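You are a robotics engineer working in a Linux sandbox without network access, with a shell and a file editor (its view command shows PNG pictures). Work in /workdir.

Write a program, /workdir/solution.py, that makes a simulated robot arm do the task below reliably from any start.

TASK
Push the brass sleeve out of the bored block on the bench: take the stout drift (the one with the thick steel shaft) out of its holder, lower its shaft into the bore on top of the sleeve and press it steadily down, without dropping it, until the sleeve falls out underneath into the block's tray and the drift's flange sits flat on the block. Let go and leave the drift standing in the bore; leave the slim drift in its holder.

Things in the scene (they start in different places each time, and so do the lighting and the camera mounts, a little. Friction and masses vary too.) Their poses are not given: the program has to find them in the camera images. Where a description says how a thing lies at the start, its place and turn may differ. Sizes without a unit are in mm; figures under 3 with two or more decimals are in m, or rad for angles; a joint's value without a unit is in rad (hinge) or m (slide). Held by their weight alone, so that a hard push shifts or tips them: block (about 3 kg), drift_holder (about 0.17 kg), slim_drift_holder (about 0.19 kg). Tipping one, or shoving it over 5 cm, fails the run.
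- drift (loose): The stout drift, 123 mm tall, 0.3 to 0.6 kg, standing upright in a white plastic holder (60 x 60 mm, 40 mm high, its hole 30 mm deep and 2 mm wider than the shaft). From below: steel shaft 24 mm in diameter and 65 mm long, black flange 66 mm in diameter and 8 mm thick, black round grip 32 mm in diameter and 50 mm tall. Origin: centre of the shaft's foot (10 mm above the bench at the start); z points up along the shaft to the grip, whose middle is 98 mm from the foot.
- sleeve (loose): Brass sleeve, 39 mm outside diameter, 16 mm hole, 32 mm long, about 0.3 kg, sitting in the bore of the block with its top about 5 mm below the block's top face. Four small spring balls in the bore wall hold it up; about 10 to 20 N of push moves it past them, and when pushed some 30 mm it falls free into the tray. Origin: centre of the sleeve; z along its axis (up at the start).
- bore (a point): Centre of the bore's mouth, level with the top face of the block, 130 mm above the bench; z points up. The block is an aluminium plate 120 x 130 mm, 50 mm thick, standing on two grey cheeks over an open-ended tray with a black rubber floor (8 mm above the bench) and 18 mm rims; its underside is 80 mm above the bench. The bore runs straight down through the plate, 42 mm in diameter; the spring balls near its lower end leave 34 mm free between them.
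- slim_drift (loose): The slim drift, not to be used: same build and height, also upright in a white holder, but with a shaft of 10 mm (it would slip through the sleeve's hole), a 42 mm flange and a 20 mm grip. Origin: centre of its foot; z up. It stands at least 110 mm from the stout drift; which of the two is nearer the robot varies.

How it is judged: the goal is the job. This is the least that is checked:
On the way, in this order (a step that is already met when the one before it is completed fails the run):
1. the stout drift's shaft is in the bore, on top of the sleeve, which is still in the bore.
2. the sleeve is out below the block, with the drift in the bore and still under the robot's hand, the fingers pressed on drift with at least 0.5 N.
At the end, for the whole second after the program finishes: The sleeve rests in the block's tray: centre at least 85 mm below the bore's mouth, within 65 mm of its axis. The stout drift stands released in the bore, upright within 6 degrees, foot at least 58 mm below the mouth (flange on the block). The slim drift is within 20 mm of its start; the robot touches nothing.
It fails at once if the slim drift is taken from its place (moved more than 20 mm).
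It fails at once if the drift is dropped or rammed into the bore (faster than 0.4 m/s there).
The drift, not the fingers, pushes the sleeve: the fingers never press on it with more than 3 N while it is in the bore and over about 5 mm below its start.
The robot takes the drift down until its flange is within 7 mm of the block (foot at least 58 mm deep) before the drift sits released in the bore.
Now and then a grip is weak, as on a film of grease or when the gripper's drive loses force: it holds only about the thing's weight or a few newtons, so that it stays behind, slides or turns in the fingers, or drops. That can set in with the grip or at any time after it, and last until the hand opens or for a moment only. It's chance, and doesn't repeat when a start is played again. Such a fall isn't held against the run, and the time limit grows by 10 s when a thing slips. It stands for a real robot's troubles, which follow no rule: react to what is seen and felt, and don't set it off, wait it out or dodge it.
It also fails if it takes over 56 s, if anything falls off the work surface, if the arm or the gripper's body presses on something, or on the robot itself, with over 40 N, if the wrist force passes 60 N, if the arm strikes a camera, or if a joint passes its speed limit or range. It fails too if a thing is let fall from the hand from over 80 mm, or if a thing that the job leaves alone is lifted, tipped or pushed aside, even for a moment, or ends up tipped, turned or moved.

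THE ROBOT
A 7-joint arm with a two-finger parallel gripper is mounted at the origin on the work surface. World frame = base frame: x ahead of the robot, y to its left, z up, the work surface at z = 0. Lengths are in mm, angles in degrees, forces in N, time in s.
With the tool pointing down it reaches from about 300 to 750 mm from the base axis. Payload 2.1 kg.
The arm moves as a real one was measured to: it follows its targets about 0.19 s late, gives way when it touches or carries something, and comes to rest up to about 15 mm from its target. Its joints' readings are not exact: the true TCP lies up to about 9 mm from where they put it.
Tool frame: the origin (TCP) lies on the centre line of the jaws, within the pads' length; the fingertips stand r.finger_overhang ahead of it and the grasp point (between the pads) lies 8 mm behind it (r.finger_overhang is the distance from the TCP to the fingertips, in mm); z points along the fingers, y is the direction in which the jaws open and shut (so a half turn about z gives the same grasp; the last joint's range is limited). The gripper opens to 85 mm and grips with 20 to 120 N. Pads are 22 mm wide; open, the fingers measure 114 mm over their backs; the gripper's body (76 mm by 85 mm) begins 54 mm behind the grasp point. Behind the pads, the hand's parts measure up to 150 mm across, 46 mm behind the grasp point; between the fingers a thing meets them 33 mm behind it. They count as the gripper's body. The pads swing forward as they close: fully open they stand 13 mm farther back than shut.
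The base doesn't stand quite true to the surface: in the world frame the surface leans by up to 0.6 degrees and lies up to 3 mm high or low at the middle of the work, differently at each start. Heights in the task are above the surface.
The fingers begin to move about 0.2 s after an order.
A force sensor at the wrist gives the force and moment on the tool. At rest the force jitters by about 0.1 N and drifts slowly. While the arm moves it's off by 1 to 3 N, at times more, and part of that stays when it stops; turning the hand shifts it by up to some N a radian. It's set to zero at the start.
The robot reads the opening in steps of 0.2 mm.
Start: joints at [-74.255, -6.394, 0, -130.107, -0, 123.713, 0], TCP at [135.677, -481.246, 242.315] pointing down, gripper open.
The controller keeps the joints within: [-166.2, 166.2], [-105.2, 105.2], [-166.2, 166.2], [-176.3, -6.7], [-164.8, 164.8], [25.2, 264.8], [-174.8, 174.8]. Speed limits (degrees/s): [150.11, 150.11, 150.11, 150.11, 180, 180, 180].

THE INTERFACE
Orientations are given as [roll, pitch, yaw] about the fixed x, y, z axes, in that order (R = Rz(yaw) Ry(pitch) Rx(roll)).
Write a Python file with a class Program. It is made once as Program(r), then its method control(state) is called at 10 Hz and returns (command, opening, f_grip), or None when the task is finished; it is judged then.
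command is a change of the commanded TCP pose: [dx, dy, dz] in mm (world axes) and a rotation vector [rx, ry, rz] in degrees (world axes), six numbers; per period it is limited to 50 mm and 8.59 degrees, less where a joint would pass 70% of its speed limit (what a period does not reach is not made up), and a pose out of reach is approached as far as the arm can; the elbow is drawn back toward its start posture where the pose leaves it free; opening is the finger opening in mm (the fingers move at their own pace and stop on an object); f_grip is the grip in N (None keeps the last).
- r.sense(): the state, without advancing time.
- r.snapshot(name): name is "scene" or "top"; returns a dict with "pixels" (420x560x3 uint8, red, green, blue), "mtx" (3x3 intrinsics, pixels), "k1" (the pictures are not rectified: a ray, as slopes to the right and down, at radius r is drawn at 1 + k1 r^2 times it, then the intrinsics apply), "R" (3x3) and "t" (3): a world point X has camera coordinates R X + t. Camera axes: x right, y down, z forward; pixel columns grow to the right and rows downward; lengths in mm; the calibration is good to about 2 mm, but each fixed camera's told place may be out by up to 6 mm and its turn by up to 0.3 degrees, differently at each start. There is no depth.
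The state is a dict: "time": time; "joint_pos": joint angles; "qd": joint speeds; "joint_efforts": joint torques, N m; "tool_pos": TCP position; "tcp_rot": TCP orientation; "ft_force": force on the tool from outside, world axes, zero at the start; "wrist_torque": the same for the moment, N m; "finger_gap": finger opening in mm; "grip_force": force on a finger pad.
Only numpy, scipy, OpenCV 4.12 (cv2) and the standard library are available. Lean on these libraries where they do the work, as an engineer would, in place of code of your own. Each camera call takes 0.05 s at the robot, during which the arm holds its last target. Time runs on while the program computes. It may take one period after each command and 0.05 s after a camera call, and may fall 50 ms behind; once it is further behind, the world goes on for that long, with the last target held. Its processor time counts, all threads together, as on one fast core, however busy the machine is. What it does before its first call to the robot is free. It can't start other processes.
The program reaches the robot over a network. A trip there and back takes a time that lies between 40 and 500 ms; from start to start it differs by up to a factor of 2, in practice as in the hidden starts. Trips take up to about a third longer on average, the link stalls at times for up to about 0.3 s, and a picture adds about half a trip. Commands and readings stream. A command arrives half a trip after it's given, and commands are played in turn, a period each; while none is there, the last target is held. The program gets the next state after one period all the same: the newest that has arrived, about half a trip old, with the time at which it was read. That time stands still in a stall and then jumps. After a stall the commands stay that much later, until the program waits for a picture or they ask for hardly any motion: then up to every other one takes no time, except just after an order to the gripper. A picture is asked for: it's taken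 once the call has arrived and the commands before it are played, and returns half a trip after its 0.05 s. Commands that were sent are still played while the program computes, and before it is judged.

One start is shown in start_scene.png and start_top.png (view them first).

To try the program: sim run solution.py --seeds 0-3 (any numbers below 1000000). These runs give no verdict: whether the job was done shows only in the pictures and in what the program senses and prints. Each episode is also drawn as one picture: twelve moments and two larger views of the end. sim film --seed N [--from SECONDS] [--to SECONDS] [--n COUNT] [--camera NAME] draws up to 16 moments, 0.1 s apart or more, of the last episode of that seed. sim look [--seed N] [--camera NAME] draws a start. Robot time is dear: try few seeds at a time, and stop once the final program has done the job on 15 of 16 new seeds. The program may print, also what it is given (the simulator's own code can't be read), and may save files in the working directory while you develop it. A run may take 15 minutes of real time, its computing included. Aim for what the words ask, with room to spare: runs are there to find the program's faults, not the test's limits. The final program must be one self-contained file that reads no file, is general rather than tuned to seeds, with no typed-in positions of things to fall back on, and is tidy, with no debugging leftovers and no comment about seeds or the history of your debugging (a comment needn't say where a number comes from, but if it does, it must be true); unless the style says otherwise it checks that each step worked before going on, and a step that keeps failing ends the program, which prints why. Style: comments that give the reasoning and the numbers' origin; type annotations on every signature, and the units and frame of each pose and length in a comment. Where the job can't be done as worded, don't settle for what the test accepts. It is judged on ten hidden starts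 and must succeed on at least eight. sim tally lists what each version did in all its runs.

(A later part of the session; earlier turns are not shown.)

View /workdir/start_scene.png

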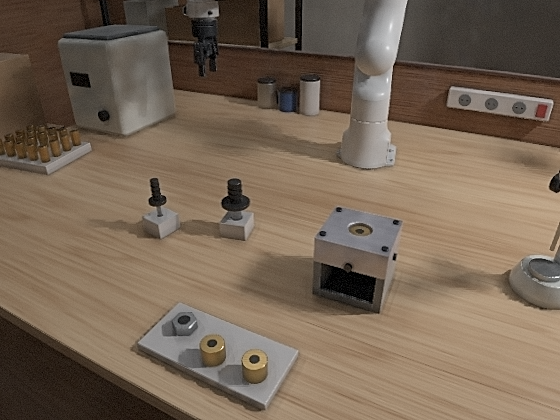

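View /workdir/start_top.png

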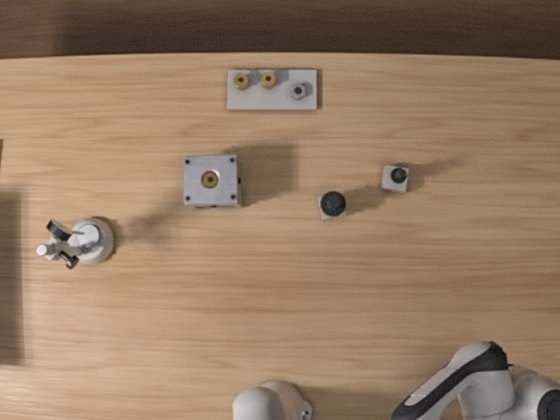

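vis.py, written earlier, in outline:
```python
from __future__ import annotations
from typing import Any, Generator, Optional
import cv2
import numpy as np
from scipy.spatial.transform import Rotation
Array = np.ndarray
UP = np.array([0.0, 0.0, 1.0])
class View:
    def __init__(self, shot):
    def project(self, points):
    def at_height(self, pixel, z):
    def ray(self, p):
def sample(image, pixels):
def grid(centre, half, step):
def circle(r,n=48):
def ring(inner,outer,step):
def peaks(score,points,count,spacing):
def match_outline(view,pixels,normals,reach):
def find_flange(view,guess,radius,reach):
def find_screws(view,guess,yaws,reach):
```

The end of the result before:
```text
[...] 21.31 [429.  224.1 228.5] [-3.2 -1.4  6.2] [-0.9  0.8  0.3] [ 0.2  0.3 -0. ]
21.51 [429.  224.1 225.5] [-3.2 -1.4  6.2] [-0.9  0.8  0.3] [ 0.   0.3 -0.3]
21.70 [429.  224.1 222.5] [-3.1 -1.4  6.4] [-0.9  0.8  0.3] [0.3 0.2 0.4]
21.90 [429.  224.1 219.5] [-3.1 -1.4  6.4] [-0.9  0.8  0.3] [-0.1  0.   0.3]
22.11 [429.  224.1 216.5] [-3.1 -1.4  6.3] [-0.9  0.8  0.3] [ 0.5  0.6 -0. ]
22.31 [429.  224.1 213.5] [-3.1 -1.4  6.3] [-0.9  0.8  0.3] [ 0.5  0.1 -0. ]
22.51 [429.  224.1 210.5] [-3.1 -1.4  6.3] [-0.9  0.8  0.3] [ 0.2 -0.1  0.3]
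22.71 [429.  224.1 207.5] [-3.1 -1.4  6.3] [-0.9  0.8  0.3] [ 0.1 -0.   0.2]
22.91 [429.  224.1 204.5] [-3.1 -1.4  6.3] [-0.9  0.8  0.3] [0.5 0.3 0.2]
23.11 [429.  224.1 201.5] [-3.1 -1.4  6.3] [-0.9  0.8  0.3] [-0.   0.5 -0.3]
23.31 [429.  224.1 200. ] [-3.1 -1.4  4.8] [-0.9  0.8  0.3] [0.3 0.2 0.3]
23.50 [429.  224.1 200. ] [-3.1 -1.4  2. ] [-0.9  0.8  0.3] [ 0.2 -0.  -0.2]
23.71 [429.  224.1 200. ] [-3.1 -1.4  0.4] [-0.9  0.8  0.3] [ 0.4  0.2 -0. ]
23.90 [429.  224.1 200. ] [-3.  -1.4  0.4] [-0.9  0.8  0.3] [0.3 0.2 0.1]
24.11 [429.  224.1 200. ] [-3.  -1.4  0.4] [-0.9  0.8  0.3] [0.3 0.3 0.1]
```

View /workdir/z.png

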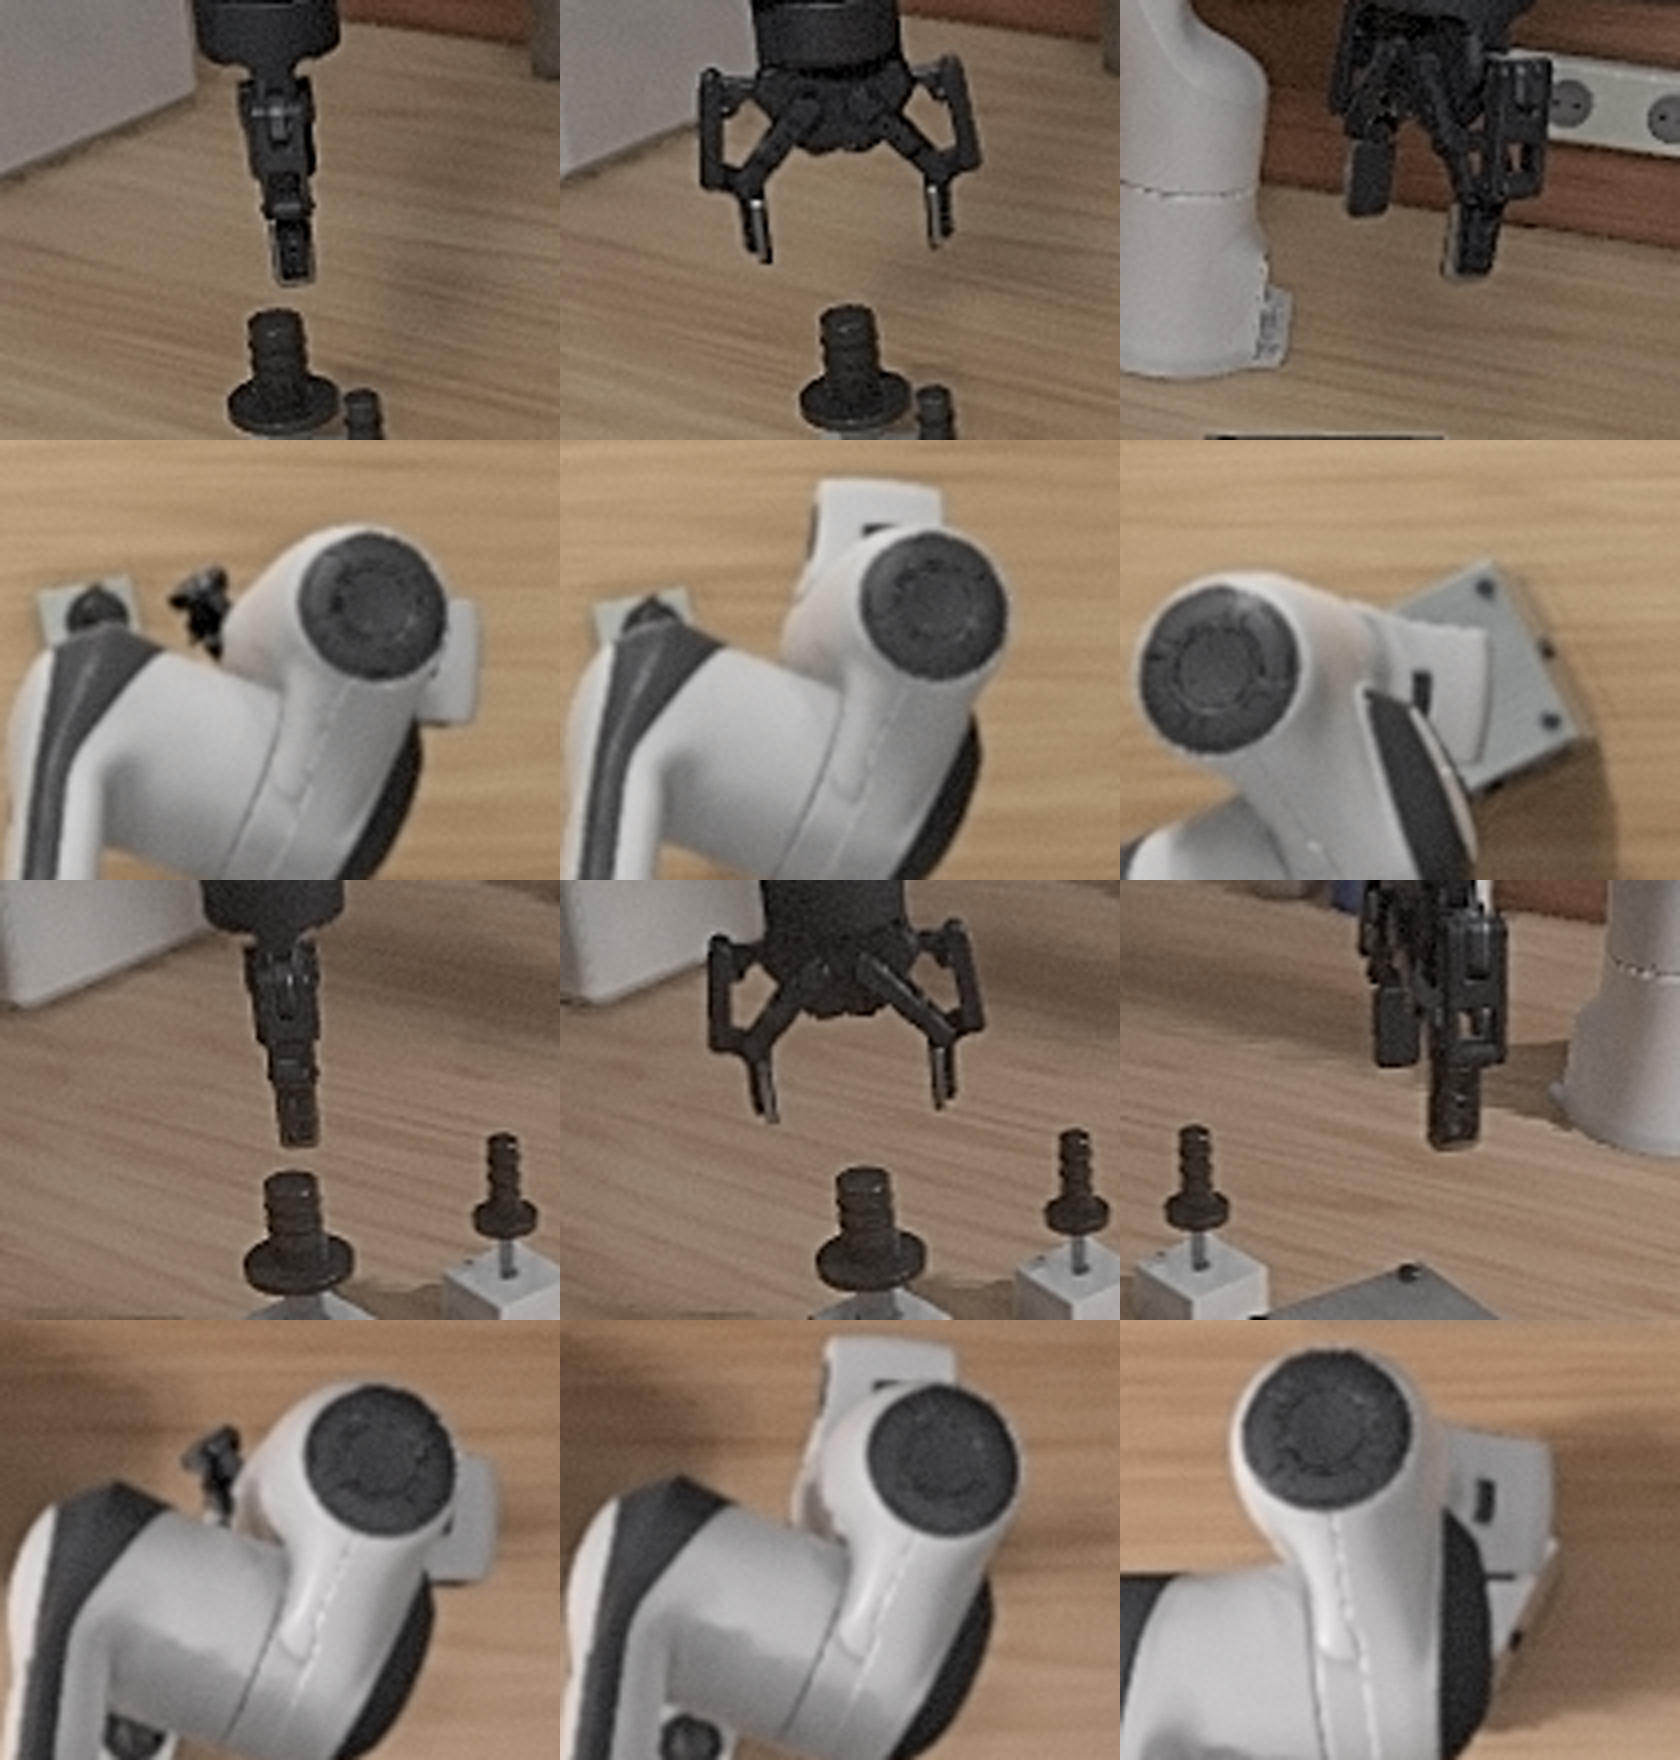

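```bash
cd /workdir; cat > t4.py <<'E'
import pickle
from vis import *
from scipy.optimize import least_squares
np.set_printoptions(precision=1,suppress=True,linewidth=200)
def rot(e): return Rotation.from_euler('xyz',e,degrees=True)
def outline(v,pts,out,along):
    px=v.project(pts); tan=v.project(pts+along)-px
    nor=tan[:,::-1]*[1,-1]; nor/=np.linalg.norm(nor,axis=1,keepdims=True)
    nor*=np.sign(((v.project(pts+out)-px)*nor).sum(1,keepdims=True)); return px,nor
ims=[]
for f in (12,13):
    log,sh=pickle.load(open('data/p%d.pkl'%f,'rb'))
    for H in (330,350,370):
      for s,st in sh:
        v=View(s['top']); R=rot(st['tcp_rot']); c=st['tool_pos']+R.apply([0,0,-H]); best=[]
        for r in np.arange(26,36,.5):
            o=circle(1); px,n=outline(v,c+o*r,o,np.cross(UP,o)); sft,sc=match_outline(v,px,n,14); best.append((sc,r,v.at_height(v.project(c)+sft,c[2])-c))
        print(f,H,st['tool_pos'],max(best,key=lambda b:b[0]))
    for k,(s,st) in enumerate(sh[:2]):
        v=View(s['scene']); R=rot(st['tcp_rot']); p=st['tool_pos']; u0=v.project(p).astype(int)-[40,25]
        im=cv2.resize(s['scene']['pixels'][u0[1]:u0[1]+50,u0[0]:u0[0]+80,::-1],None,fx=10,fy=10,interpolation=cv2.INTER_CUBIC)
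        for sy in(-1,1):
            for y in (42.7,50):
                q=v.project(p+R.apply([[-11,sy*y,-30],[-11,sy*y,-2],[11,sy*y,-2],[11,sy*y,-30]]))
                cv2.polylines(im,[((q-u0+.5)*10).astype('i4')],False,(0,255,0) if y>45 else (0,0,255))
        ims.append(im)
cv2.imwrite('z.png',np.vstack([np.hstack(ims[:2]),np.hstack(ims[2:])]))
E
python3 t4.py
```

View /workdir/z.png

```text
12 330 [ 518.3 -239.9  172.5] (0.7665963172912598, np.float64(32.5), array([-1.4,  8.4,  0. ]))
12 330 [ 525.7 -242.9  172.2] (0.7688327431678772, np.float64(32.5), array([-1.4,  8.4,  0. ]))
12 330 [426.3 222.8 256.6] (0.7207574844360352, np.float64(33.0), array([-5.1, 12.7,  0. ]))
12 350 [ 518.3 -239.9  172.5] (0.7686247825622559, np.float64(32.0), array([-4.4, 12.3,  0. ]))
12 350 [ 525.7 -242.9  172.2] (0.7696555256843567, np.float64(32.0), array([-4.4, 12.3,  0. ]))
12 350 [426.3 222.8 256.6] (0.7206876873970032, np.float64(32.5), array([-5.8,  7.1,  0. ]))
12 370 [ 518.3 -239.9  172.5] (0.7695791125297546, np.float64(31.5), array([-7. , 16.3,  0. ]))
12 370 [ 525.7 -242.9  172.2] (0.7716150879859924, np.float64(31.5), array([-7. , 16.3,  0. ]))
12 370 [426.3 222.8 256.6] (0.7191002368927002, np.float64(32.0), array([-6.6,  1.6,  0. ]))
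13 330 [ 530.9 -235.9  172.1] (0.8291334509849548, np.float64(33.0), array([ 7. ,  0.7, -0. ]))
13 330 [ 538.5 -238.   171.9] (0.8296384811401367, np.float64(33.0), array([7. , 0.5, 0. ]))
13 330 [581.6  53.9 256.4] (0.7985380291938782, np.float64(33.0), array([7.2, 5.1, 0. ]))
13 350 [ 530.9 -235.9  172.1] (0.830664873123169, np.float64(32.0), array([3.9, 4.2, 0. ]))
13 350 [ 538.5 -238.   171.9] (0.830495297908783, np.float64(32.0), array([3.9, 4.2, 0. ]))
13 350 [581.6  53.9 256.4] (0.7991175055503845, np.float64(32.0), array([3.2, 2.6, 0. ]))
13 370 [ 530.9 -235.9  172.1] (0.8320792317390442, np.float64(31.5), array([0.9, 7.8, 0. ]))
13 370 [ 538.5 -238.   171.9] (0.8337053656578064, np.float64(31.5), array([0.9, 7.8, 0. ]))
13 370 [581.6  53.9 256.4] (0.8006883263587952, np.float64(31.5), array([-1. ,  0.4,  0. ]))
```

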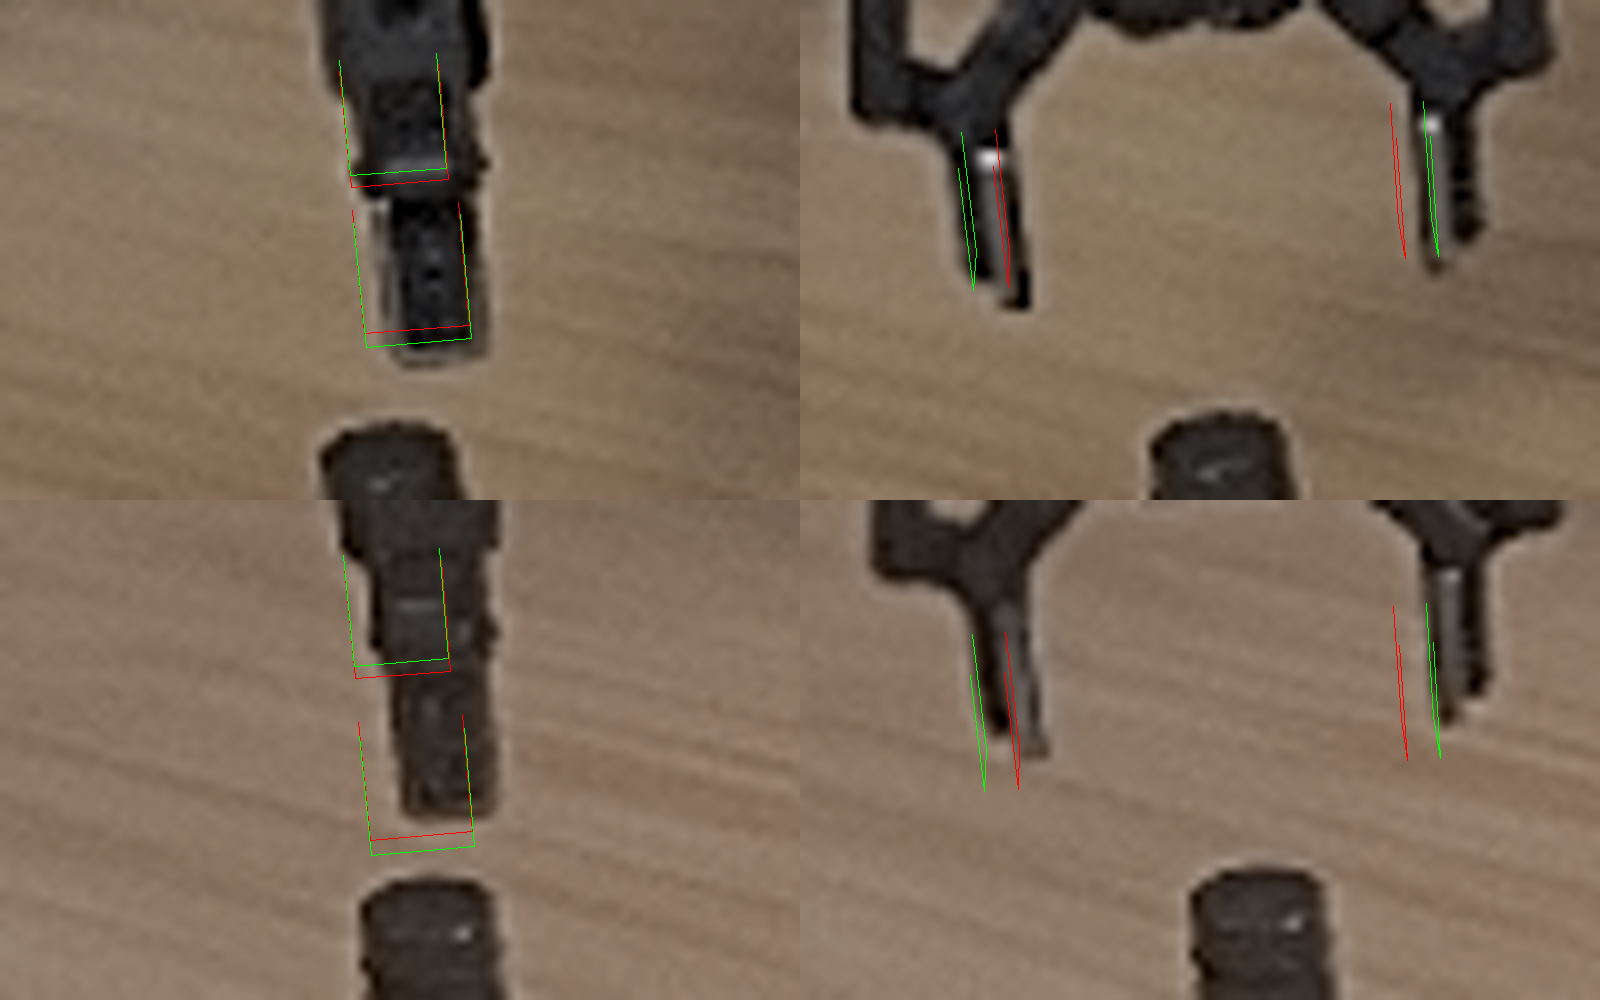

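```bash
cd /workdir; cat > solution.py <<'E'
"""Push the brass sleeve out of the bored block with the stout drift.

The cameras' calibration and the arm's readings are each out by about as much
as the shaft's 9 mm of play in the bore. So the first pictures only lead the
hand near a target; there the hand, or the drift in it, is measured against
the target in the same cameras, where most of those errors cancel. The press
is then governed by the wrist force.

Units: mm, degrees, N, s. Points and vectors are in the world frame unless a
comment says otherwise; pixels are (column, row).
"""
from __future__ import annotations

from dataclasses import dataclass
from typing import Any, Generator, Optional, TypeVar

import cv2
import numpy as np
from scipy.spatial.transform import Rotation

Array = np.ndarray
T = TypeVar("T")
# A stretch of the job: yields one pose change per period, then returns a T.
Steps = Generator[Array, None, T]

UP = np.array([0.0, 0.0, 1.0])
LEVEL = np.array([1.0, 1.0, 0.0])  # keeps the horizontal part of a vector
PERIOD = 0.1  # s

# From the task's description, mm. A drift is placed by its "collar": the
# centre of the flange's underside.
SHAFT_LENGTH = 65.0
FLANGE_THICKNESS = 8.0
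FLANGE_RADIUS = 33.0
SLIM_FLANGE_RADIUS = 21.0
GRIP_DIAMETER = 32.0
COLLAR_IN_HOLDER = 10.0 + SHAFT_LENGTH  # above the bench
BORE_HEIGHT = 130.0  # above the bench
PAD_HALF_WIDTH = 11.0
PAD_SWING = 13.0  # open pads stand this much farther back than shut ones
OPEN = 85.0

# Measured in camera pictures, mm.
SCREWS = np.array([[45, 55, 2], [45, -55, 2], [-45, 55, 2], [-45, -55, 2]], float)  # block frame, from the mouth
CAP_CENTRE = np.array([0.0, 0.0, -342.0])  # tool frame: dark round cap on top of the wrist
CAP_RADIUS = 32.3
OPEN_TIP_BACK = 48.0  # tool y of the back of a fully open fingertip

# Heights, mm.
TCP_OVER_COLLAR = 25.0  # pads on the grip's middle: tips clear the flange, palm the grip's top
LOOK_OVER_COLLAR = 110.0  # TCP height at which the tips stand clear of the drift in the scene picture
TEST_LIFT = 18.0  # leaves the shaft in the holder's 30 mm hole
CARRY_CLEARANCE = 38.0  # foot over the block's top, and so over the slim drift, which is 3 mm taller
ENTRY_CLEARANCE = 14.0  # foot over the mouth for the last look

# Forces, N.
GRIP_FORCE = 100.0
TOUCH_FORCE = 8.0  # well over the sensor's 1 to 3 N error in motion
PRESS_FORCE = 32.0  # the sleeve needs up to 20 N; the wrist may take 60 N
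SEAT_FORCE = 12.0  # enough to know the flange is down

# Least match scores; true matches gave over 0.4 and false ones under 0.3.
MIN_SCREW_SCORE = 0.25
MIN_OUTLINE_SCORE = 0.38

ATTEMPTS = 3


class Failure(Exception):
    """A step did not work and cannot be made good; the text says why."""


# ---------------------------------------------------------------- vision


class View:
    """One picture with its camera's calibration."""

    def __init__(self, shot: dict[str, Any]) -> None:
        self.rgb = shot["pixels"].astype(np.float32)
        self.mtx, self.k1, self.R, self.t = shot["mtx"], shot["k1"], shot["R"], shot["t"]
        self.eye = -self.R.T @ self.t  # camera centre, world mm
        # Log brightness makes contrast independent of the lighting; the
        # added 30 grey levels keep noise on black things from counting.
        self.light = np.log(cv2.GaussianBlur(self.rgb.mean(axis=2), (0, 0), 0.6) + 30.0)

    def project(self, points: Array) -> Array:
        """Pixels of world points (mm), for an array of any shape."""
        cam = points @ self.R.T + self.t
        slope = cam[..., :2] / cam[..., 2:]
        slope = slope * (1 + self.k1 * (slope**2).sum(axis=-1, keepdims=True))
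        return slope @ self.mtx[:2, :2].T + self.mtx[:2, 2]

    def at_height(self, pixel: Array, z: float) -> Array:
        """The world point (mm) at height z that is drawn at the pixel."""
        slope = cv2.undistortPoints(pixel.reshape(1, 1, 2), self.mtx, np.array([self.k1, 0, 0, 0]))
        ray = self.R.T @ np.append(slope, 1.0)
        return self.eye + ray * (z - self.eye[2]) / ray[2]

    def ray(self, point: Array) -> Array:
        """Unit vector from the camera toward a world point."""
        return unit(point - self.eye)

    def across(self, point: Array) -> Array:
        """Matrix that keeps the part of a shift of the point that this camera can see."""
        return np.eye(3) - np.outer(self.ray(point), self.ray(point))


@dataclass
class Landmark:
    """A thing seen by both cameras (world, mm)."""

    point: Array  # best estimate
    top_error: Array  # where the top camera puts it, less the best estimate
    scene_error: Array  # the same for the scene camera


def unit(vectors: Array) -> Array:
    return vectors / np.linalg.norm(vectors, axis=-1, keepdims=True)


def sample(image: Array, pixels: Array) -> Array:
    """Interpolated values at a 2-D array of pixels."""
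    return cv2.remap(image, pixels.astype(np.float32), None, cv2.INTER_LINEAR, borderMode=cv2.BORDER_REPLICATE)


def grid(half: float, step: float) -> Array:
    """Level square of offsets (n x n x 3) about zero."""
    ticks = np.arange(-half, half + step / 2, step)
    x, y = np.meshgrid(ticks, ticks, indexing="ij")
    return np.stack([x, y, np.zeros_like(x)], axis=-1)


def ring_mean(image: Array, inner: float, outer: float, step: float) -> Array:
    """Mean over a ring (radii in mm) about each cell of a map with cells of `step` mm."""
    radius = np.linalg.norm(grid(step * np.ceil(outer / step), step), axis=-1)
    ring = (radius >= inner) & (radius <= outer)
    return cv2.filter2D(image, -1, (ring / ring.sum()).astype(np.float32))


def peaks(score: Array, points: Array) -> Array:
    """The points at the four highest local maxima of a score map."""
    is_peak = score == cv2.dilate(score, np.ones((15, 15), np.uint8))
    return points[is_peak][np.argsort(-score[is_peak])[:4]]


def spokes() -> Array:
    """Level unit vectors all round."""
    angle = np.linspace(0, 2 * np.pi, 48, endpoint=False)
    return np.stack([np.cos(angle), np.sin(angle), np.zeros_like(angle)], axis=-1)


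def match_outline(view: View, anchor: Array, edge: Array, along: Array, outward: Array,
                  reach: float) -> tuple[Array, float]:
    """Slide the outline of a dark thing over the picture, by up to `reach` pixels.

    The outline is given by world points `edge` (mm) with unit vectors along it
    and out of the thing. Returns where `anchor` then lies, at its given height,
    and a score of up to 1 for a sharp dark-to-light step all along.
    """
    pixels = view.project(edge)
    normals = unit((view.project(edge + along) - pixels)[:, ::-1] * [1, -1])
    normals *= np.sign(((view.project(edge + outward) - pixels) * normals).sum(axis=1, keepdims=True))
    best = np.zeros(2)
    for half, step in ((reach, 1.0), (1.0, 0.125)):
        shifts = best + grid(half, step).reshape(-1, 3)[:, :2]
        at = pixels + shifts[:, None]
        contrast = sample(view.light, at + normals) - sample(view.light, at - normals)
        score = np.tanh(2 * contrast).mean(axis=1)  # saturates, so that no one edge decides
        best = shifts[score.argmax()]
    return view.at_height(view.project(anchor) + best, anchor[2]), float(score.max())


def find_flange(view: View, collar: Array, reach: float, radius: float = FLANGE_RADIUS) -> tuple[Array, float]:
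    """Collar (world, mm) and score of an upright drift expected near `collar`."""
    out = spokes()
    facing = -out @ view.ray(collar)
    # The outline is the lower rim in front and the upper rim behind, where a
    # slanting view has its middle hidden by the grip and the fingers.
    edge = collar + radius * out + np.outer(facing < 0, FLANGE_THICKNESS * UP)
    free = facing > -0.6
    return match_outline(view, collar, edge[free], np.cross(UP, out[free]), out[free], reach)


def find_cap(view: View, centre: Array) -> tuple[Array, float]:
    """Centre (world, mm) and score of the wrist's cap, seen from above."""
    out = spokes()
    return match_outline(view, centre, centre + CAP_RADIUS * out, np.cross(UP, out), out, 14)


def find_fingertip(view: View, tip: Array, hand: Rotation) -> tuple[Array, float]:
    """Middle (world, mm) and score of the end of a finger seen from its back."""
    wide, _, long = hand.as_matrix().T
    end = [(tip + x * wide, wide, long) for x in np.linspace(-8, 8, 12)]
    sides = [(tip + side * PAD_HALF_WIDTH * wide - back * long, long, side * wide)
             for side in (-1, 1) for back in np.linspace(3, 28, 10)]
    edge, along, outward = np.array(end + sides).transpose(1, 0, 2)
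    return match_outline(view, tip, edge, along, outward, 9)


def find_screws(view: View, mouth: Array, yaws: Array, reach: float) -> tuple[Array, float, float]:
    """Bore's mouth (world, mm), block's yaw (degrees) and score, from its four black screws."""
    spots = cv2.morphologyEx(view.light, cv2.MORPH_BLACKHAT, cv2.getStructuringElement(cv2.MORPH_ELLIPSE, (11, 11)))
    spots = np.sqrt(cv2.GaussianBlur(spots, (0, 0), 1.2))  # the root favours four fair spots over one strong one
    for half, step in ((reach, 2.0), (2.0, 0.25)):
        mouths = mouth + grid(half, step).reshape(-1, 3)
        screws = np.vstack([Rotation.from_euler("z", yaw, degrees=True).apply(SCREWS) for yaw in yaws])
        score = sample(spots, view.project(mouths[:, None] + screws)).reshape(len(mouths), -1, 4).mean(axis=2) ** 2
        i, j = np.unravel_index(score.argmax(), score.shape)
        mouth, yaw = mouths[i], yaws[j]
        yaws = yaw + np.arange(-2, 2.1, 0.5)
    return mouth, float(yaw), float(score.max())


def fuse(prior: Array, prior_sd: tuple[float, float, float], sightings: list[tuple[Array, Array, float]]) -> Array:
    """Least-squares vector from a prior and sightings (value, View.across, standard deviation), all mm."""
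    weight = np.diag(1 / np.square(prior_sd))
    total = weight @ prior
    for value, across, sd in sightings:
        weight = weight + across / sd**2
        total = total + across @ value / sd**2
    return np.linalg.solve(weight, total)


def landmark(top: View, from_top: Array, scene: View, from_scene: Array) -> Landmark:
    """Join two sightings (world, mm), both made at the thing's nominal height."""
    # 5 mm per camera and 2.5 mm for the bench's height follow from their stated tolerances.
    top_sees, scene_sees = top.across(from_top), scene.across(from_scene)
    point = fuse(from_top, (100, 100, 2.5), [(from_top, top_sees, 5.0), (from_scene, scene_sees, 5.0)])
    return Landmark(point, top_sees @ (from_top - point), scene_sees @ (from_scene - point))


MAP_STEP = 3.0  # mm, about one pixel of the top camera


def bench_map(height: float) -> Array:
    """World points (mm) at a height, covering all that the arm can reach ahead of it."""
    return np.array([450.0, 0.0, height]) + grid(450.0, MAP_STEP)


def locate_bore(top: View, scene: View) -> Landmark:
    """The bore's mouth. Spare brass parts lie about, so the screws must agree in both views."""
    points = bench_map(BORE_HEIGHT)
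    rgb = sample(top.rgb, top.project(points))
    warmth = (rgb[..., 0] - rgb[..., 2]) / (rgb.sum(axis=-1) + 1)
    brass_in_grey = ring_mean(warmth, 9, 19, MAP_STEP) - 2 * ring_mean(warmth, 26, 56, MAP_STEP)
    found = []
    for guess in peaks(brass_in_grey, points):
        from_top, yaw, top_score = find_screws(top, guess, np.arange(0, 180, 3.0), 4)
        from_scene, _, scene_score = find_screws(scene, from_top, np.array([yaw]), 36)
        found.append((min(top_score, scene_score), from_top, from_scene))
    score, from_top, from_scene = max(found, key=lambda item: item[0])
    if score < MIN_SCREW_SCORE:
        raise Failure("the block is not to be seen")
    return landmark(top, from_top, scene, from_scene)


def locate_drift(top: View, scene: View, radius: float) -> Optional[Landmark]:
    """The collar of the drift in its holder whose flange has this radius (mm)."""
    points = bench_map(COLLAR_IN_HOLDER)
    light = sample(top.light, top.project(points))
    dark_disc = ring_mean(light, radius + 1, radius + 8, MAP_STEP) - ring_mean(light, radius - 8, radius - 1, MAP_STEP)
    found = []
    for guess in peaks(dark_disc, points):
        from_top, top_score = find_flange(top, guess, 4, radius)
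        from_scene, scene_score = find_flange(scene, from_top, 12, radius)
        found.append((min(top_score, scene_score), from_top, from_scene))
    score, from_top, from_scene = max(found, key=lambda item: item[0])
    return landmark(top, from_top, scene, from_scene) if score >= MIN_OUTLINE_SCORE else None


# ---------------------------------------------------------------- motion


def tcp_pose(state: dict[str, Any]) -> tuple[Array, Rotation]:
    """TCP position (world, mm) and orientation as the joints' readings have them."""
    return np.array(state["tool_pos"], float), Rotation.from_euler("xyz", state["tcp_rot"], degrees=True)


class Arm:
    """Moves the TCP, as read, to where it is wanted.

    Friction leaves the arm several mm off its target, so the command is the
    wanted position plus a trim that integrates the remaining error.
    """

    TRIM_GAIN = 0.15  # per period; stable with the 0.4 s from command to reading
    TRIM_LIMIT = 18.0  # mm, a little over the arm's stated error at rest

    def __init__(self, state: dict[str, Any]) -> None:
        self.state = state
        self.wanted, self.turn = tcp_pose(state)  # world, mm
        self.trim = np.zeros(3)  # world, mm
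        self.sent, self.sent_turn = self.wanted, self.turn
        self.opening = OPEN  # mm

    @property
    def position(self) -> Array:
        return tcp_pose(self.state)[0]

    @property
    def lift_force(self) -> float:
        """Upward force on the tool, N."""
        return float(self.state["ft_force"][2])

    def command(self, trimmed: Array = np.zeros(3)) -> Array:
        """This period's pose change; the trim works on the axes marked 1 in `trimmed`."""
        self.trim = np.clip(self.trim + self.TRIM_GAIN * trimmed * (self.wanted - self.position),
                            -self.TRIM_LIMIT, self.TRIM_LIMIT)
        target = self.wanted + self.trim
        change = np.r_[target - self.sent, (self.turn * self.sent_turn.inv()).as_rotvec(degrees=True)]
        self.sent, self.sent_turn = target, self.turn
        return change

    def move(self, goal: Array, speed: float, turn: Optional[Rotation] = None) -> Steps[None]:
        """Straight to `goal` (world, mm) at a mean `speed` (mm/s), easing in and out."""
        start, start_turn = self.wanted, self.turn
        swing = np.zeros(3) if turn is None else (turn * start_turn.inv()).as_rotvec(degrees=True)
        seconds = max(np.linalg.norm(goal - start) / speed, np.linalg.norm(swing) / 45.0, 0.4)
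        # In a vertical move the arm's lag does not show sideways, so the trim can go on.
        trimmed = LEVEL * (np.linalg.norm((goal - start) * LEVEL) < 3.0)
        for phase in np.linspace(0, np.pi, int(np.ceil(seconds / PERIOD)) + 1)[1:]:
            share = (1 - np.cos(phase)) / 2
            self.wanted = start + share * (goal - start)
            self.turn = Rotation.from_rotvec(share * swing, degrees=True) * start_turn
            yield self.command(trimmed)

    def rest(self) -> Steps[None]:
        """Hold the target until the arm has caught up with it and stands still."""
        trail = []
        for _ in range(20):
            yield self.command()
            trail.append((self.state["time"], self.position))
            # The reading's time must have moved on: a stalled link looks like rest.
            if len(trail) >= 4 and trail[-1][0] - trail[-3][0] > PERIOD \
                    and np.linalg.norm(trail[-1][1] - trail[-3][1]) < 1.2:
                return

    def settle(self, tolerance: float) -> Steps[None]:
        """Trim until the reading is within `tolerance` (mm) of the wanted position."""
        yield from self.rest()
        for _ in range(25):
            if np.linalg.norm(self.wanted - self.position) < tolerance:
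                return
            yield self.command(np.ones(3))
        if np.linalg.norm(self.wanted - self.position) > 3 * tolerance:
            raise Failure("the arm does not reach its target")

    def set_fingers(self, opening: float) -> Steps[None]:
        """Order an opening (mm) and wait until the fingers have moved and stopped."""
        self.opening = opening
        trail = []
        for _ in range(30):
            yield self.command()
            trail.append((self.state["time"], self.state["finger_gap"]))
            if len(trail) >= 7 and trail[-1][0] - trail[-3][0] > PERIOD and abs(trail[-1][1] - trail[-3][1]) < 0.5:
                return


# ---------------------------------------------------------------- the job


class Program:
    def __init__(self, r: Any) -> None:
        cv2.setNumThreads(1)  # the time of all threads counts
        self.r = r
        self.arm = Arm(r.sense())
        self.job = self.run()
        self.hand_error = np.zeros(3)  # world, mm: true TCP less its reading
        self.collar_in_hand = np.zeros(3)  # tool frame, mm, from the TCP as read

    def control(self, state: dict[str, Any]) -> Optional[tuple[Array, float, float]]:
        self.arm.state = state
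        try:
            change = next(self.job, None)
        except Failure as why:
            print(f"Stopped at {state['time']:.1f} s: {why}")
            return None
        return None if change is None else (change, self.arm.opening, GRIP_FORCE)

    def note(self, text: str) -> None:
        print(f"{self.arm.state['time']:5.1f} s  {text}")

    def run(self) -> Steps[None]:
        top, scene = View(self.r.snapshot("top")), View(self.r.snapshot("scene"))
        self.eye = scene.eye
        self.bore = locate_bore(top, scene)
        drift = locate_drift(top, scene, FLANGE_RADIUS)
        slim = locate_drift(top, scene, SLIM_FLANGE_RADIUS)
        if drift is None:
            raise Failure("the stout drift is not to be seen")
        self.note(f"bore at {self.bore.point.round()}, drift at {drift.point.round()}")
        yield from self.find_hand(drift, slim)
        yield from self.take(drift)
        yield from self.carry()
        yield from self.drive_home()
        yield from self.let_go()

    def facing_camera(self, point: Array) -> Rotation:
        """Hand pointing down at `point` (world, mm), its jaws in line with the scene camera.

        The jaws then centre the drift in the one direction that this camera judges badly.
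        """
        dx, dy, _ = self.eye - point
        return Rotation.from_euler("xyz", [180, 0, np.degrees(np.arctan2(dy, dx)) - 90], degrees=True)

    def snapshot(self, name: str) -> tuple[View, Array, Rotation]:
        """A picture, and the TCP's pose (world, mm) as read when it was taken."""
        view = View(self.r.snapshot(name))
        return (view, *tcp_pose(self.r.sense()))

    def sight_cap(self, near: Landmark) -> list[tuple[Array, Array, float]]:
        """The top camera's sighting of the hand's error next to a landmark, if it has one."""
        top, tcp, hand = self.snapshot("top")
        expected = tcp + hand.apply(CAP_CENTRE) + near.top_error
        seen, score = find_cap(top, expected)
        # 2.5 mm: the cap is far above the fingers, so small errors of angle show.
        return [(seen - expected, top.across(seen), 2.5)] if score >= MIN_OUTLINE_SCORE else []

    def find_hand(self, drift: Landmark, slim: Optional[Landmark]) -> Steps[None]:
        """Hover over the drift and measure how far the hand is from its reading."""
        place = drift.point + LOOK_OVER_COLLAR * UP
        if slim is not None:
            # The slim drift looks like a finger: stay 45 mm to its side in the scene picture.
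            sideways = unit(np.cross(UP, self.eye - slim.point))
            aside = float((place - slim.point) @ sideways)
            place = place + sideways * np.copysign(max(45.0 - abs(aside), 0.0), aside)
        yield from self.arm.move(place, 220, self.facing_camera(drift.point))
        yield from self.arm.rest()
        scene, tcp, hand = self.snapshot("scene")
        near_side = np.sign(hand.apply([0, 1, 0]) @ (self.eye - tcp))
        tip = [0, near_side * OPEN_TIP_BACK, self.r.finger_overhang - PAD_SWING]  # tool frame
        expected = tcp + hand.apply(tip) + drift.scene_error
        seen, score = find_fingertip(scene, expected, hand)
        sightings = self.sight_cap(drift)
        if score >= MIN_OUTLINE_SCORE:
            sightings.append((seen - expected, scene.across(seen), 1.0))
        if not sightings:
            raise Failure("neither camera sees the hand")
        self.hand_error = fuse(np.zeros(3), (6, 6, 4), sightings)
        self.note(f"hand is {self.hand_error.round(1)} mm from its reading")

    def holding(self) -> bool:
        return abs(self.arm.state["finger_gap"] - GRIP_DIAMETER) < 6.0

    def collar(self) -> Array:
        """Where the held drift's collar is reckoned to be (world, mm)."""
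        tcp, hand = tcp_pose(self.arm.state)
        return tcp + hand.apply(self.collar_in_hand)

    def tcp_for(self, collar: Array) -> Array:
        """TCP reading (world, mm) that brings the held drift's collar to `collar`."""
        return collar - tcp_pose(self.arm.state)[1].apply(self.collar_in_hand)

    def sight_collar(self, near: Landmark) -> Optional[tuple[Array, Array, float]]:
        """The scene camera's sighting of how far the collar is from where it is reckoned."""
        scene, tcp, hand = self.snapshot("scene")
        expected = tcp + hand.apply(self.collar_in_hand) + near.scene_error
        seen, score = find_flange(scene, expected, 14)
        return (seen - expected, scene.across(seen), 0.7) if score >= MIN_OUTLINE_SCORE else None

    def collar_rise(self, near: Landmark) -> Optional[float]:
        """How much higher (mm) the collar is than reckoned, if it can only have slid up or down."""
        sighting = self.sight_collar(near)
        return None if sighting is None else float(fuse(np.zeros(3), (1, 1, 50), [sighting])[2])

    def take(self, drift: Landmark) -> Steps[None]:
        """Grip the drift and prove the grip with a short lift, while a slip is still harmless."""
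        arm = self.arm
        grasp = drift.point + TCP_OVER_COLLAR * UP - self.hand_error
        yield from arm.move(grasp + 60 * UP, 80)  # tips still above the drift
        yield from arm.settle(4.0)
        for _ in range(ATTEMPTS):
            yield from arm.move(grasp, 50)
            yield from arm.settle(1.5)
            yield from arm.set_fingers(0.0)
            if self.holding():
                tcp, hand = tcp_pose(arm.state)
                self.collar_in_hand = hand.inv().apply(drift.point - tcp)
                before = self.collar_rise(drift)
                yield from arm.move(arm.wanted + TEST_LIFT * UP - arm.trim * UP, 30)
                yield from arm.rest()
                after = self.collar_rise(drift)
                self.note(f"test lift {before} {after} rose {arm.position[2]-tcp[2]:.1f}")
                if self.holding() and before is not None and after is not None and before - after < 2.5:
                    return
                yield from self.lower(grasp[2], TOUCH_FORCE, arm.lift_force)
            self.note("the grip did not hold; opening to grip again")
            yield from arm.set_fingers(OPEN)
        raise Failure("the drift does not stay in the fingers")

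    def lower(self, floor: float, force: float, unloaded: float) -> Steps[bool]:
        """Go down until the TCP reads `floor` (mm) or the push is `force` N over the reading `unloaded`.

        Returns whether the force stopped it.
        """
        arm = self.arm
        last_time = -1.0
        for _ in range(150):
            spare = force - (arm.lift_force - unloaded)
            if spare <= 0 or arm.position[2] <= floor:
                return spare <= 0
            # Slower as the force nears its limit, and not at all on a stale reading.
            if arm.state["time"] > last_time:
                arm.wanted = arm.wanted - np.clip(1.2 * spare, 4.0, 18.0) * PERIOD * UP
            last_time = arm.state["time"]
            yield arm.command(LEVEL)
        raise Failure("the arm neither goes down nor meets anything")

    def carry(self) -> Steps[None]:
        """Straight up out of the holder, then over to the bore."""
        arm = self.arm
        over = self.bore.point + (SHAFT_LENGTH + CARRY_CLEARANCE) * UP
        height = self.tcp_for(over)[2]
        yield from arm.move(arm.wanted * LEVEL + height * UP, 110)
        for _ in range(10):
            if arm.position[2] > height - 18:
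                break
            yield arm.command(LEVEL)
        if not self.holding():
            raise Failure("dropped")
        turn = self.facing_camera(over)
        yield from arm.move(over - turn.apply(self.collar_in_hand), 200, turn)
        yield from arm.rest()

    def measure_collar(self) -> None:
        """Correct the collar's place in the hand by what the cameras show next to the bore."""
        sighting = self.sight_collar(self.bore)
        if sighting is None or not self.holding():
            raise Failure("dropped")
        tcp, hand = tcp_pose(self.arm.state)
        sightings = [sighting]
        # Along the jaws the drift is on the hand's axis, which the cap shows.
        jaws = hand.apply([0, 1, 0])
        reckoned = hand.apply(self.collar_in_hand)
        for error, across, sd in self.sight_cap(self.bore):
            level = error + jaws * 0
            sightings.append((level - reckoned, np.outer(jaws, jaws), sd))
        shift = fuse(np.zeros(3), (4, 4, 4), sightings)
        self.collar_in_hand = self.collar_in_hand + hand.inv().apply(shift)
        self.note(f"collar corrected by {shift.round(1)} mm")

    def drive_home(self) -> Steps[None]:
        arm = self.arm
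        entry = self.bore.point + (SHAFT_LENGTH + ENTRY_CLEARANCE) * UP
        for _ in range(ATTEMPTS):
            self.measure_collar()
            yield from arm.move(self.tcp_for(entry), 40)
            yield from arm.settle(2.0)
            self.measure_collar()
            arm.wanted = self.tcp_for(entry)
            self.unloaded = arm.lift_force
            blocked = yield from self.lower(self.tcp_for(self.bore.point + 10 * UP)[2], PRESS_FORCE, self.unloaded)
            if not blocked:
                yield from self.lower(self.tcp_for(self.bore.point - 25 * UP)[2], SEAT_FORCE, self.unloaded)
            yield from arm.rest()
            gap = self.collar()[2] - self.bore.point[2]
            self.note(f"gap {gap:.1f} rise {self.collar_rise(self.bore)}")
            return

    def let_go(self) -> Steps[None]:
        arm = self.arm
        for _ in range(30):
            if arm.lift_force - self.unloaded < TOUCH_FORCE:
                break
            arm.wanted = arm.wanted + 1.0 * UP
            yield arm.command()
        yield from arm.set_fingers(OPEN)
        yield from arm.move(arm.wanted + 90 * UP, 80)
        yield from arm.rest()
        scene, _, _ = self.snapshot("scene")
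        e = self.bore.point + self.bore.scene_error
        seen, score = find_flange(scene, e, 10)
        self.note(f"end {(seen-e).round(1)} {score:.2f}")
E
cat > tail.py <<'E'

import pickle as _pk, os as _os
_P=Program
class _R:
    def __init__(s,r,shots): s._r=r; s.shots=shots; s.finger_overhang=r.finger_overhang
    def sense(s): return s._r.sense()
    def snapshot(s,n):
        d=s._r.snapshot(n); s.shots.append((n,d,s._r.sense())); return d
class Program(_P):
    def __init__(s,r):
        s.shots=[]; s.log=[]; super().__init__(_R(r,s.shots))
        s.fn='data/r%03d.pkl'%len(_os.listdir('data')); open(s.fn,'w').close(); print(s.fn)
    def control(s,st):
        o=super().control(st); s.log.append((st,s.arm.wanted.copy(),s.arm.trim.copy(),s.arm.opening))
        if o is None or len(s.log)%50==0: _pk.dump((s.log,s.shots),open(s.fn,'wb'))
        return o
E
cat > show.py <<'E'
import pickle,sys,numpy as np
import matplotlib; matplotlib.use('Agg'); import matplotlib.pyplot as P
fs=sys.argv[1:]; f,ax=P.subplots(5,len(fs),figsize=(9*len(fs),13),squeeze=False,sharex='col')
for k,n in enumerate(fs):
    log,_=pickle.load(open('data/r%03d.pkl'%int(n),'rb')); g=lambda k:np.array([l[0][k] for l in log]); t=g('time'); w=np.array([l[1] for l in log]); tr=np.array([l[2] for l in log])
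    ax[0,k].plot(t,g('tool_pos')[:,2],t,w[:,2]+tr[:,2]); ax[1,k].plot(t,np.clip(g('tool_pos')-w,-12,12)); ax[1,k].plot(t,tr,':'); ax[2,k].plot(t,g('ft_force')); ax[3,k].plot(t,g('finger_gap'),t,g('grip_force')); ax[4,k].plot(t,(g('tcp_rot')[:,:2]+90)%180-90)
    for a in ax[:,k]: a.grid()
P.tight_layout(); P.savefig('z.png',dpi=90)
E
python3 -c "import matplotlib"; cat solution.py tail.py > dev.py; sim run dev.py --seeds 0-1
```

```text
seed 0: ran (33.8 s, 0.17 s of it while the program computed)
  peaks (forces smoothed over 0.04 s; joint_speed as a share of its limit): {'wrist_N': 8.51, 'joint_speed': 0.27}
  printed:
    data/r014.pkl
      0.0 s  bore at [589.  58. 132.], drift at [ 539. -231.   76.]
      3.6 s  hand is [-0.6  4.3  0.8] mm from its reading
     10.5 s  test lift -1.6124153410704805 -1.6114408718104873 rose 0.4
     14.6 s  collar corrected by [-1.3  0.6 -0.7] mm
     18.9 s  collar corrected by [-0.3  0.1 -0.6] mm
     27.5 s  gap 0.3 rise -0.023964918674327616
     32.2 s  end [ 2.7 -0.3  0. ] 0.56
seed 1: ran (32.3 s, 0.23 s of it while the program computed)
  peaks (forces smoothed over 0.04 s; joint_speed as a share of its limit): {'wrist_N': 9.41, 'joint_speed': 0.29}
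  printed:
    data/r015.pkl
      0.0 s  bore at [425. 224. 129.], drift at [ 520. -242.   74.]
      3.3 s  hand is [-1.9 10.   3.6] mm from its reading
     11.6 s  test lift -1.2644838956726976 -1.257363443467577 rose 5.2
     16.1 s  collar corrected by [-5.9 -1.8  1.4] mm
     18.8 s  collar corrected by [-1.8 -0.1  0.1] mm
     26.6 s  gap 2.0 rise -0.8361973223374826
     30.7 s  end [ 0.2  0.8 -0. ] 0.46
seed 0 drawn, picture: /workdir/pics/film_16_0.png
seed 1 drawn, picture: /workdir/pics/film_16_1.png
2 run
Traceback (most recent call last):
  File "<string>", line 1, in <module>
    import matplotlib
ModuleNotFoundError: No module named 'matplotlib'
```

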